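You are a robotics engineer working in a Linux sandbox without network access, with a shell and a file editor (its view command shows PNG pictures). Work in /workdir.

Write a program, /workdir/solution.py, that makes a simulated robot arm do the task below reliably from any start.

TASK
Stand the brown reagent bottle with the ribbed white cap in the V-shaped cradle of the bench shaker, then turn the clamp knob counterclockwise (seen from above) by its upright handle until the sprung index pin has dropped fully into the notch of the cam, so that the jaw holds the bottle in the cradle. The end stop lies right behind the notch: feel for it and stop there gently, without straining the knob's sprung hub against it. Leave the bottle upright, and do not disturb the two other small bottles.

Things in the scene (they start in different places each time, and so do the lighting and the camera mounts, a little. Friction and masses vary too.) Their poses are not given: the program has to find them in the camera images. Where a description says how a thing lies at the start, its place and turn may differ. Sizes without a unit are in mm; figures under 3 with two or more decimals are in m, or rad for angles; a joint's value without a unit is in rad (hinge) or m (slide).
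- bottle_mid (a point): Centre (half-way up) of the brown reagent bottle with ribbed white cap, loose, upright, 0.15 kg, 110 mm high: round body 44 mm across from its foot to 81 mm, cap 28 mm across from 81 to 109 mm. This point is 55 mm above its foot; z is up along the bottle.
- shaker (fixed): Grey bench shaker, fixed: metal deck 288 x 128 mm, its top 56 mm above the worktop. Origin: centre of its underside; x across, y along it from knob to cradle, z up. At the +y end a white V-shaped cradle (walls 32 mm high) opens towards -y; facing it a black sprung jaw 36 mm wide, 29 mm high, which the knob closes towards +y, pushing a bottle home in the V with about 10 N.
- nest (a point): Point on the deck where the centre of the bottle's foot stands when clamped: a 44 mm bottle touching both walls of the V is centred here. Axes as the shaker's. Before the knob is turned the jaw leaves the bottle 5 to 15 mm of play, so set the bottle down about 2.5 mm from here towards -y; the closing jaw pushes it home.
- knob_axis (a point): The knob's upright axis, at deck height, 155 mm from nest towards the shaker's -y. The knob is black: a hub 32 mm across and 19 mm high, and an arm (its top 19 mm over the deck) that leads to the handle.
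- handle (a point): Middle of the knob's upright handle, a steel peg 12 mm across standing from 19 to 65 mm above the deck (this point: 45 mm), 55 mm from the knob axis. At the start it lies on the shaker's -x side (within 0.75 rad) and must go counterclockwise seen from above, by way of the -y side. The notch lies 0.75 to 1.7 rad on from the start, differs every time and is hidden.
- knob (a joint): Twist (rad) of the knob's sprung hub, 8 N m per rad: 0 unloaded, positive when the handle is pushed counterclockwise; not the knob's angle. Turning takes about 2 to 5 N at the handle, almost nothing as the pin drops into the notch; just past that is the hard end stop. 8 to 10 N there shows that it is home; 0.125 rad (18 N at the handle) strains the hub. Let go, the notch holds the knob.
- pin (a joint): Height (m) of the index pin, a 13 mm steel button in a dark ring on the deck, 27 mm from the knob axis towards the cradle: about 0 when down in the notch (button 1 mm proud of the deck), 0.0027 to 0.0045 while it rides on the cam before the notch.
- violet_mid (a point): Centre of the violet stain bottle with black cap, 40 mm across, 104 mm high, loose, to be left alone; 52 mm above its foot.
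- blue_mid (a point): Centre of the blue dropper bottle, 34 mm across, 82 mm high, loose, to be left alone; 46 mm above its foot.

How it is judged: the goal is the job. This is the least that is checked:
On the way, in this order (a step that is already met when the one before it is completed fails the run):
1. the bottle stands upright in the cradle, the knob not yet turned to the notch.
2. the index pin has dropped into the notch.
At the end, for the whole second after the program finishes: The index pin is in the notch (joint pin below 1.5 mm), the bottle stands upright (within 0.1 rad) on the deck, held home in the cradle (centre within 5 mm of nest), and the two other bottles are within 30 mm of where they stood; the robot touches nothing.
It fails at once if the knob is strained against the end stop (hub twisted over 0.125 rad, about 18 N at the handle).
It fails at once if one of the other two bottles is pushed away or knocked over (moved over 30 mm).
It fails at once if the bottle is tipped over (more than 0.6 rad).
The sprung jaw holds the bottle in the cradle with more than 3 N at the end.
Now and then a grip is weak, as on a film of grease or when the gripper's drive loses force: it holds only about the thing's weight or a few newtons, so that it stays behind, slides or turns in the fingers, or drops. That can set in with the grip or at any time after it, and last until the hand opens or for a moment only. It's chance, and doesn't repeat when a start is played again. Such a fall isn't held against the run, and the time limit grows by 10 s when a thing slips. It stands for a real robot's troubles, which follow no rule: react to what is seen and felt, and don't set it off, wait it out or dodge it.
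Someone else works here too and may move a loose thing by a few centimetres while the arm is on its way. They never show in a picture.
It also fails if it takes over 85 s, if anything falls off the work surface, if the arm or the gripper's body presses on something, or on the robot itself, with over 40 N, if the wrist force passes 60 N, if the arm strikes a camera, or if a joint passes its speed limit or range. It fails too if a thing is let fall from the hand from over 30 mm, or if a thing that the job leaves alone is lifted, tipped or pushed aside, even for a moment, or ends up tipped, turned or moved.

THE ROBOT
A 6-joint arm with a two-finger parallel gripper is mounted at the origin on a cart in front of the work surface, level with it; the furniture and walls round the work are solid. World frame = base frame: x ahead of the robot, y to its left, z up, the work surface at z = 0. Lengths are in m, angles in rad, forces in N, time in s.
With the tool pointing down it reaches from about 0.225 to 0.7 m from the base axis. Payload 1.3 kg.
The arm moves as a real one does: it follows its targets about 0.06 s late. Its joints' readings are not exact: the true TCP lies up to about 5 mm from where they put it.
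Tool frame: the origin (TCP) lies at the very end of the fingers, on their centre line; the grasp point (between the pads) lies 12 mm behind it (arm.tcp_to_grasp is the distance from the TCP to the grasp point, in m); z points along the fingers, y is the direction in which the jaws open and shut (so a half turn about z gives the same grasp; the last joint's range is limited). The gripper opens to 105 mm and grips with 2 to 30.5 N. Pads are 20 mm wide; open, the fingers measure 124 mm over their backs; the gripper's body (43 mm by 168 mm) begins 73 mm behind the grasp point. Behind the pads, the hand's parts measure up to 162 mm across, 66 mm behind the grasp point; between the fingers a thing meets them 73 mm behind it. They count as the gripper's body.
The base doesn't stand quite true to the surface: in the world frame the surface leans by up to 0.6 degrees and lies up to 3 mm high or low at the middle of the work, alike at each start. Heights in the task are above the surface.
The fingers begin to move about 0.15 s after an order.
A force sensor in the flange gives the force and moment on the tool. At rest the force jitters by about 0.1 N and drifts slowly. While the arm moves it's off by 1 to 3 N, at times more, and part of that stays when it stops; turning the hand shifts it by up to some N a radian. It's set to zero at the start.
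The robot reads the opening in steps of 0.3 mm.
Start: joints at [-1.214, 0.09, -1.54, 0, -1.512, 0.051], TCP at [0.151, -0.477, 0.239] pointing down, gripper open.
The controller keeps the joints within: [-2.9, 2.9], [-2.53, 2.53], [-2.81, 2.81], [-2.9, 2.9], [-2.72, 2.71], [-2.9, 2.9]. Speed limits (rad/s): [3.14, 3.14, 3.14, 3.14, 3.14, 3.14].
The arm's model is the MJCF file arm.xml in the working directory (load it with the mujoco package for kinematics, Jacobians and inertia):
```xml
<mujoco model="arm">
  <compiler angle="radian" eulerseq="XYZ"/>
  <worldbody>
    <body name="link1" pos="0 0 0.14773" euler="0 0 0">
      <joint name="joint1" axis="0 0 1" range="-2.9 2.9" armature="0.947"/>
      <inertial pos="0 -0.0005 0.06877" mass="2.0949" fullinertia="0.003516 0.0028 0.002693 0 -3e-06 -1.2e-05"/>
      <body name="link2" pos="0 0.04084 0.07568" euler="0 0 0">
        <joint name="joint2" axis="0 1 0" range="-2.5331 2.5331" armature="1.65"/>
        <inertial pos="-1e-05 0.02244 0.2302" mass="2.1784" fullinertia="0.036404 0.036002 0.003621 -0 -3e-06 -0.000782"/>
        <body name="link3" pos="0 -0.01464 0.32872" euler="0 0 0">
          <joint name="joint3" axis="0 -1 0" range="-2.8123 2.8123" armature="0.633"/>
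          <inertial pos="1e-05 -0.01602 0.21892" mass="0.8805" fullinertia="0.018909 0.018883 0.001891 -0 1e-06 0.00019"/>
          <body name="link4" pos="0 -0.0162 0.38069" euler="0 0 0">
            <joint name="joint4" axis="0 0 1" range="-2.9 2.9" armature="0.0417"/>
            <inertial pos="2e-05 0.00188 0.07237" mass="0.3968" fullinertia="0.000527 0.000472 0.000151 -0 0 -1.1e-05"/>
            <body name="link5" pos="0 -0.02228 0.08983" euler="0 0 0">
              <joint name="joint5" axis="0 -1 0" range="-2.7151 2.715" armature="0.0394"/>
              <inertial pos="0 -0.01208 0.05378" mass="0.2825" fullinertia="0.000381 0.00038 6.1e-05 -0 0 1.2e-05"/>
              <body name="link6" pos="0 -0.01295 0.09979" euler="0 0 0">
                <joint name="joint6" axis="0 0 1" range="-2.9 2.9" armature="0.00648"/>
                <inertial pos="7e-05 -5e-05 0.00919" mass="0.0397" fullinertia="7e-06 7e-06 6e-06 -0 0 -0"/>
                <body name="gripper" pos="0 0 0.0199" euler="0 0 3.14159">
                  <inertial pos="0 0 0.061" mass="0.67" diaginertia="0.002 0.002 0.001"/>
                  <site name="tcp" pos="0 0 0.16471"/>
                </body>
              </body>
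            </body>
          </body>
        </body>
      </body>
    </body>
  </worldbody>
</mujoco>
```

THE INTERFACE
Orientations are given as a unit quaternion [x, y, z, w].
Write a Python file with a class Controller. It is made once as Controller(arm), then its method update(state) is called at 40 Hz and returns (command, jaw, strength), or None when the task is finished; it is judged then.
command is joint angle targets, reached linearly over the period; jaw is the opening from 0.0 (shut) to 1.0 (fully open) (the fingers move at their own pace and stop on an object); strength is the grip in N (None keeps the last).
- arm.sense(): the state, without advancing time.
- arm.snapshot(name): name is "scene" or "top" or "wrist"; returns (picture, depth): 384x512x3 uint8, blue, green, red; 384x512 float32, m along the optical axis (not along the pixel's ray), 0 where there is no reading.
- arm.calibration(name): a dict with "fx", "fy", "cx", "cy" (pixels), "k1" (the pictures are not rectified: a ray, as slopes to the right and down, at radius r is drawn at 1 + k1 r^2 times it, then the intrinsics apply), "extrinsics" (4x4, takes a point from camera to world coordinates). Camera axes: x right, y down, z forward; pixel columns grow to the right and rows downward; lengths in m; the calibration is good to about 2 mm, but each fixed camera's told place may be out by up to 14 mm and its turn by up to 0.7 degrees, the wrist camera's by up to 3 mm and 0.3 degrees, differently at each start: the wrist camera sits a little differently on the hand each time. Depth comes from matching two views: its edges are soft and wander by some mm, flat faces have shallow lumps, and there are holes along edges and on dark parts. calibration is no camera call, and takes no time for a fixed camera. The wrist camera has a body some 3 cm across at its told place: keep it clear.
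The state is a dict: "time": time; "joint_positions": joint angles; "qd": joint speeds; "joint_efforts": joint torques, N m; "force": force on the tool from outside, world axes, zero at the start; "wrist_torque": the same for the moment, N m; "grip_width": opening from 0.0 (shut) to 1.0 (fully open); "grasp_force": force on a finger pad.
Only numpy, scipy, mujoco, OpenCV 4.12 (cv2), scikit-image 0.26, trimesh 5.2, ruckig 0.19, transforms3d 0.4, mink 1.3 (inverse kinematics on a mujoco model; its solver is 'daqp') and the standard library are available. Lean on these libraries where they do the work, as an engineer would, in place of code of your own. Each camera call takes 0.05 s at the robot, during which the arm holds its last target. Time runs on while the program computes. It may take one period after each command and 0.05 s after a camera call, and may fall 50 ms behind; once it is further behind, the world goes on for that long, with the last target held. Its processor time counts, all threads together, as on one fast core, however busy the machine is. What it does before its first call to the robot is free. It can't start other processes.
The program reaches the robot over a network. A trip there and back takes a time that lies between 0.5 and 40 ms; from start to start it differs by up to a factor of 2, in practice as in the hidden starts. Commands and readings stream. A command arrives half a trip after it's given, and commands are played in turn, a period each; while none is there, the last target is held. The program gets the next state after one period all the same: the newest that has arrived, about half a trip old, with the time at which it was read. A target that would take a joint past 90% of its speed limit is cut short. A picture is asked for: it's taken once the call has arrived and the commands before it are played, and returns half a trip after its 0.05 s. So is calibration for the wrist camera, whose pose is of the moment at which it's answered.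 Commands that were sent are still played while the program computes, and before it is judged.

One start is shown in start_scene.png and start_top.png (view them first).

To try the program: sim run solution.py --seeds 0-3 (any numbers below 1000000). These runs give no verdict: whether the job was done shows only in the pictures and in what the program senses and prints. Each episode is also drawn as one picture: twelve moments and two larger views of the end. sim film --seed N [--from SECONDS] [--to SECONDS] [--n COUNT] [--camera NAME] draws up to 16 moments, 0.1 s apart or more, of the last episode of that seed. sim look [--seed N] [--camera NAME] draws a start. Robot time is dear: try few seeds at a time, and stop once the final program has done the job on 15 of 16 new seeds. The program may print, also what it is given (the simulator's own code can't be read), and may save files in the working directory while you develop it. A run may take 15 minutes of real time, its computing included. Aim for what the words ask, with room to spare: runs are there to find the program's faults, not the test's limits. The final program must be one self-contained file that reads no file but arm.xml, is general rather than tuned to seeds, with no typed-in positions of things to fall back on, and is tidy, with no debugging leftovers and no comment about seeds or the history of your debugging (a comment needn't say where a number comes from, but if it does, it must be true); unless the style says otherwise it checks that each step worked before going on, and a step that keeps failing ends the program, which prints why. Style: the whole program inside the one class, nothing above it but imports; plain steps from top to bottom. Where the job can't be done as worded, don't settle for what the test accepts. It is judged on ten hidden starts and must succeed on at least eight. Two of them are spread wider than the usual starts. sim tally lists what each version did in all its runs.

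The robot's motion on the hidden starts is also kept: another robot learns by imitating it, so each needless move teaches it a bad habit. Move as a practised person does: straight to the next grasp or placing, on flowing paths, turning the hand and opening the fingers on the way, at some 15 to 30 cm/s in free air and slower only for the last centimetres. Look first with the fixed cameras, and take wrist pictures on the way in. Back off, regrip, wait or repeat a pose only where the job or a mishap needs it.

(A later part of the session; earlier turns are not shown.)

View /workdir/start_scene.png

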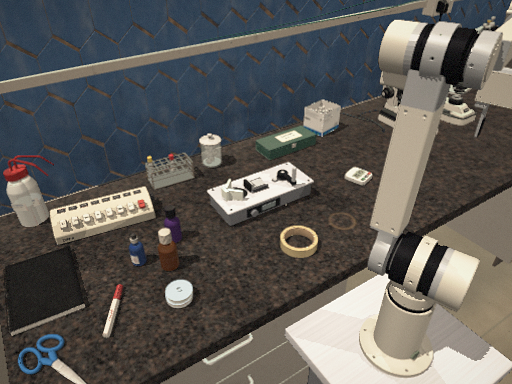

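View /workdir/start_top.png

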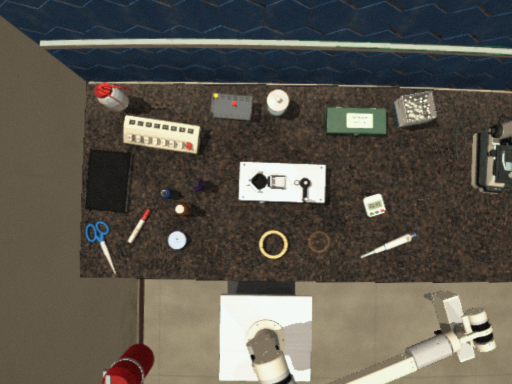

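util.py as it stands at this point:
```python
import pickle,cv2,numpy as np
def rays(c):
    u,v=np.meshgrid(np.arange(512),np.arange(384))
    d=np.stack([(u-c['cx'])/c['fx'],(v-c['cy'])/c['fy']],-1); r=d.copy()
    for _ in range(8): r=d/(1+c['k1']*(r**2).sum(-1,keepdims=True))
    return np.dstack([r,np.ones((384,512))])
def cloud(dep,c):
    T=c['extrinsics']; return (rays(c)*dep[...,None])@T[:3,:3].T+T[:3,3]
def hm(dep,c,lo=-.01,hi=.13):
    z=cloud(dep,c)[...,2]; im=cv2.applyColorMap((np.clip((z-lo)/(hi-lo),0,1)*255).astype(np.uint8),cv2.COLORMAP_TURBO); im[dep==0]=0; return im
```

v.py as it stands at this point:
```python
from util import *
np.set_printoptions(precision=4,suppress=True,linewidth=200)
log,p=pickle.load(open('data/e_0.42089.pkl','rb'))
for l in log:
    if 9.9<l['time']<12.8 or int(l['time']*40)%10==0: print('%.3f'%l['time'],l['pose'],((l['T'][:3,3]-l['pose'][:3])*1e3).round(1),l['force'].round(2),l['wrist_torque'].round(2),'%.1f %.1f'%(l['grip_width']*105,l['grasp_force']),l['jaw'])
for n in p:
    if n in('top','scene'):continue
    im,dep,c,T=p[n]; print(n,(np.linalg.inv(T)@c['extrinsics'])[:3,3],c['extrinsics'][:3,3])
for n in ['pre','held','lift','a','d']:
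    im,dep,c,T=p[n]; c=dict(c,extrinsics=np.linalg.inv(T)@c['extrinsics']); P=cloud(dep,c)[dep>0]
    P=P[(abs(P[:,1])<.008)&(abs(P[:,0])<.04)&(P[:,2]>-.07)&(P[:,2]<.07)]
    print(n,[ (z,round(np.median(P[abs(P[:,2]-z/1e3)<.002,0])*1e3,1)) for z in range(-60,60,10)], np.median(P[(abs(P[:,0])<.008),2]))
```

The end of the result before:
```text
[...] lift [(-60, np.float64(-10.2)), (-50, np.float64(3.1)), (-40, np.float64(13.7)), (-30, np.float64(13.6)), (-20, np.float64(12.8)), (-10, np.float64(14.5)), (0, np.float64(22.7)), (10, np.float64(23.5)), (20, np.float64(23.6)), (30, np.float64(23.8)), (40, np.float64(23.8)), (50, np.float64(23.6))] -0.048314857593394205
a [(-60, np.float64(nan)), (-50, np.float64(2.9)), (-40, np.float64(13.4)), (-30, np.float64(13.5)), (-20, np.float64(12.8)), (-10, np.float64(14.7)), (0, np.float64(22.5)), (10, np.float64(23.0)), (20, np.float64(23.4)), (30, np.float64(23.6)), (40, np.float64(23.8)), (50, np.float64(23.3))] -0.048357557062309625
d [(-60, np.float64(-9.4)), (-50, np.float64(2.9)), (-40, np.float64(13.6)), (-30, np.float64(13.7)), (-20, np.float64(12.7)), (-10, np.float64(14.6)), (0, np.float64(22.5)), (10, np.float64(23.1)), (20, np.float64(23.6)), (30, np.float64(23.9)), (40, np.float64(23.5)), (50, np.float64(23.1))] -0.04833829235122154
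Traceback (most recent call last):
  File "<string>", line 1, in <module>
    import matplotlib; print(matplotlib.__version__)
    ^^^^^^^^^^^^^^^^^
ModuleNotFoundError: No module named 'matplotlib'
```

```bash
cd /workdir; cat > v.py <<'E'
from util import *
from scipy import ndimage
from scipy.optimize import least_squares
np.set_printoptions(precision=4,suppress=True,linewidth=200)
log,p=pickle.load(open('data/e_0.42089.pkl','rb'))
def proj(P,c):
    T=c['extrinsics'];q=(P-T[:3,3])@T[:3,:3];r=q[...,:2]/q[...,2:];r=r*(1+c['k1']*(r**2).sum(-1,keepdims=True))
    return (r*[c['fx'],c['fy']]+[c['cx'],c['cy']]).astype('f')
outs=[]
for n in ['mid','nest','knob','a','b','c','d']:
    im,dep,c,T=p[n];P=cloud(dep,c);m=(abs(P[...,2]-.056)<.006)&(im.min(2)>150)
    S=P[m];A=np.c_[S[:,:2],np.ones(len(S))];k=np.ones(len(S),bool)
    for t in(.002,.001,.001): pl=np.linalg.lstsq(A[k],S[k,2],rcond=None)[0];k=abs(A@pl-S[:,2])<t
    E=c['extrinsics'];r=rays(c)@E[:3,:3].T;o=E[:3,3];s=(pl[2]+o[:2]@pl[:2]-o[2])/(r[...,2]-r[...,:2]@pl[:2]);Q=o+r*s[...,None]
    if n=='mid':
        lab,_=ndimage.label(im.min(2)>120);mm=lab==np.bincount(lab[m]).argmax();mm=ndimage.binary_opening(ndimage.binary_fill_holes(mm),iterations=3)
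        ce,sz,an=cv2.minAreaRect(Q[mm][:,:2].astype('f'));print(ce,sz,an);a=np.radians(an)+(np.pi/2 if sz[0]>sz[1] else 0);a=(a+np.pi/2)%np.pi-np.pi/2
        R=np.array([[np.cos(a),-np.sin(a)],[np.sin(a),np.cos(a)]]);ce=np.array(ce)
    print(n,pl,pl@[*ce,1],(A@pl-S[:,2])[k].std())
    L=(Q[...,:2]-ce)@R*1e3;LP=(P[...,:2]-ce)@R*1e3;h=(P[...,2]-P[...,:2]@pl[:2]-pl[2])*1e3
    lab,nn=ndimage.label((im.min(2)<140)&(abs(L[...,0])<62)&(abs(L[...,1])<142))
    for i in range(1,nn+1):
        k=lab==i
        if 20<k.sum()<200:print('  screw',L[k].mean(0).round(2),np.ptp(L[k],axis=0).round(1))
    k=(im.min(2)>140)&(h>15)&(np.hypot(LP[...,0],LP[...,1]+80)<12)&(dep>0)
    if k.sum():print('  hubdot',LP[k].mean(0),h[k].mean())
    k=(h>62)&(h<68)&(np.hypot(LP[...,0],LP[...,1]+80)<65)&(dep>0)
    if k.sum():print('  peg',LP[k].mean(0),h[k].mean())
    k=(np.hypot(LP[...,0],LP[...,1]+53)<4)&(dep>0)
    if k.sum():print('  pin',np.median(h[k]))
    gy,gx=np.meshgrid(np.arange(150,-150,-.2),np.arange(75,-75,-.2));G=np.dstack([gx,gy])/1e3@R.T+ce
    for dz in ([0,.032] if n=='nest' else [0] if n=='knob' else []):
        o=cv2.remap(im,proj(np.dstack([G,G@pl[:2]+pl[2]+dz]),c),None,cv2.INTER_LINEAR)
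        cv2.circle(o,(375,375),110,(0,0,255));cv2.circle(o,(1150,375),80,(0,0,255));o[::50,::5]=(0,200,0);o[::5,::50]=(0,200,0);outs.append(o)
cv2.imwrite('pics/v.png',np.vstack(outs))
E
python3 v.py
```

View /workdir/pics/v.png

```text
(0.5898577570915222, -0.08933502435684204) (0.28460925817489624, 0.12627418339252472) 84.97270965576172
mid [-0.0007 -0.0038  0.0587] 0.05863156026310946 0.0005085453875376474
  screw [ 53.34 129.15] [6.1 7.3]
  screw [  52.83 -129.13] [6.8 7.2]
  screw [ 10.62 124.87] [ 9.4 16. ]
  screw [-54.24 129.45] [6.2 7.2]
  screw [ -54.75 -129.25] [7. 7.]
  hubdot [ -0.7542 -74.6451] 19.663378693205754
  peg [-39.5603 -95.7061] 64.54067267015004
  pin 235.78237975925242
nest [ 0.0002 -0.0047  0.0584] 0.05893174074675465 0.0005021753155996372
  screw [ 53.9 129.3] [6.  6.8]
  screw [ 12.91 118.64] [6.2 6.9]
  screw [-16.16 119.53] [5.9 3.7]
  screw [-53.95 129.42] [6.4 6.9]
  hubdot [ -0.553  -71.0215] 19.740095126620094
  pin 3.970169188689865
knob [-0.0013 -0.0025  0.0592] 0.05861280296821409 0.0005039421460129339
  screw [  52.8  -128.79] [6.5 6.7]
  screw [-33.4   85.72] [11.8  8.6]
  screw [ -55.08 -128.82] [7.5 6.7]
  hubdot [ -0.9402 -74.1706] 19.739803962593253
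  peg [ -47.1101 -100.7459] 64.10061655437447
  pin 4.000145161041781
a [-0.0008 -0.0045  0.0587] 0.05861793785538053 0.000505065002275957
  screw [ 53.57 129.18] [6.2 6.5]
  screw [ 11.76 117.75] [ 7.2 10.6]
  screw [-16.96 118.36] [6.1 3.5]
  screw [-54.17 129.28] [5.9 6.5]
  hubdot [ -0.3797 -74.4978] 19.611594376702815
  pin 4.024913067351401
b [-0.0009 -0.0045  0.0592] 0.05907010113495696 0.0005017241076263245
  screw [ 54.09 129.19] [5.8 6.7]
  screw [33.31 82.79] [7.9 7.2]
  screw [26.34 95.2 ] [14.8 15. ]
  screw [  9.78 118.68] [11.8 15.1]
  screw [-3.15 26.83] [17.7  4.7]
  hubdot [  0.1895 -74.5662] 19.662146437159166
  pin 4.268552460027094
c [ 0.0009 -0.0056  0.0581] 0.05915788217215443 0.0005051909698653317
  screw [ 53.2  129.76] [6.4 6.9]
  hubdot [ -0.9101 -74.1467] 19.502369900685466
  pin 3.098606140761087
d [-0.     -0.0068  0.0587] 0.05925217874562329 0.0005061731851843176
  screw [ 3.17 32.64] [17.2 12. ]
  screw [ 3.7  42.65] [25.7  0.1]
  screw [ 52.99 130.94] [6.5 6.8]
  screw [-54.79 130.97] [6.5 6.7]
  screw [ 45.56 139.49] [15.1  4.7]
  screw [-47.37 139.43] [16.6  5.3]
```

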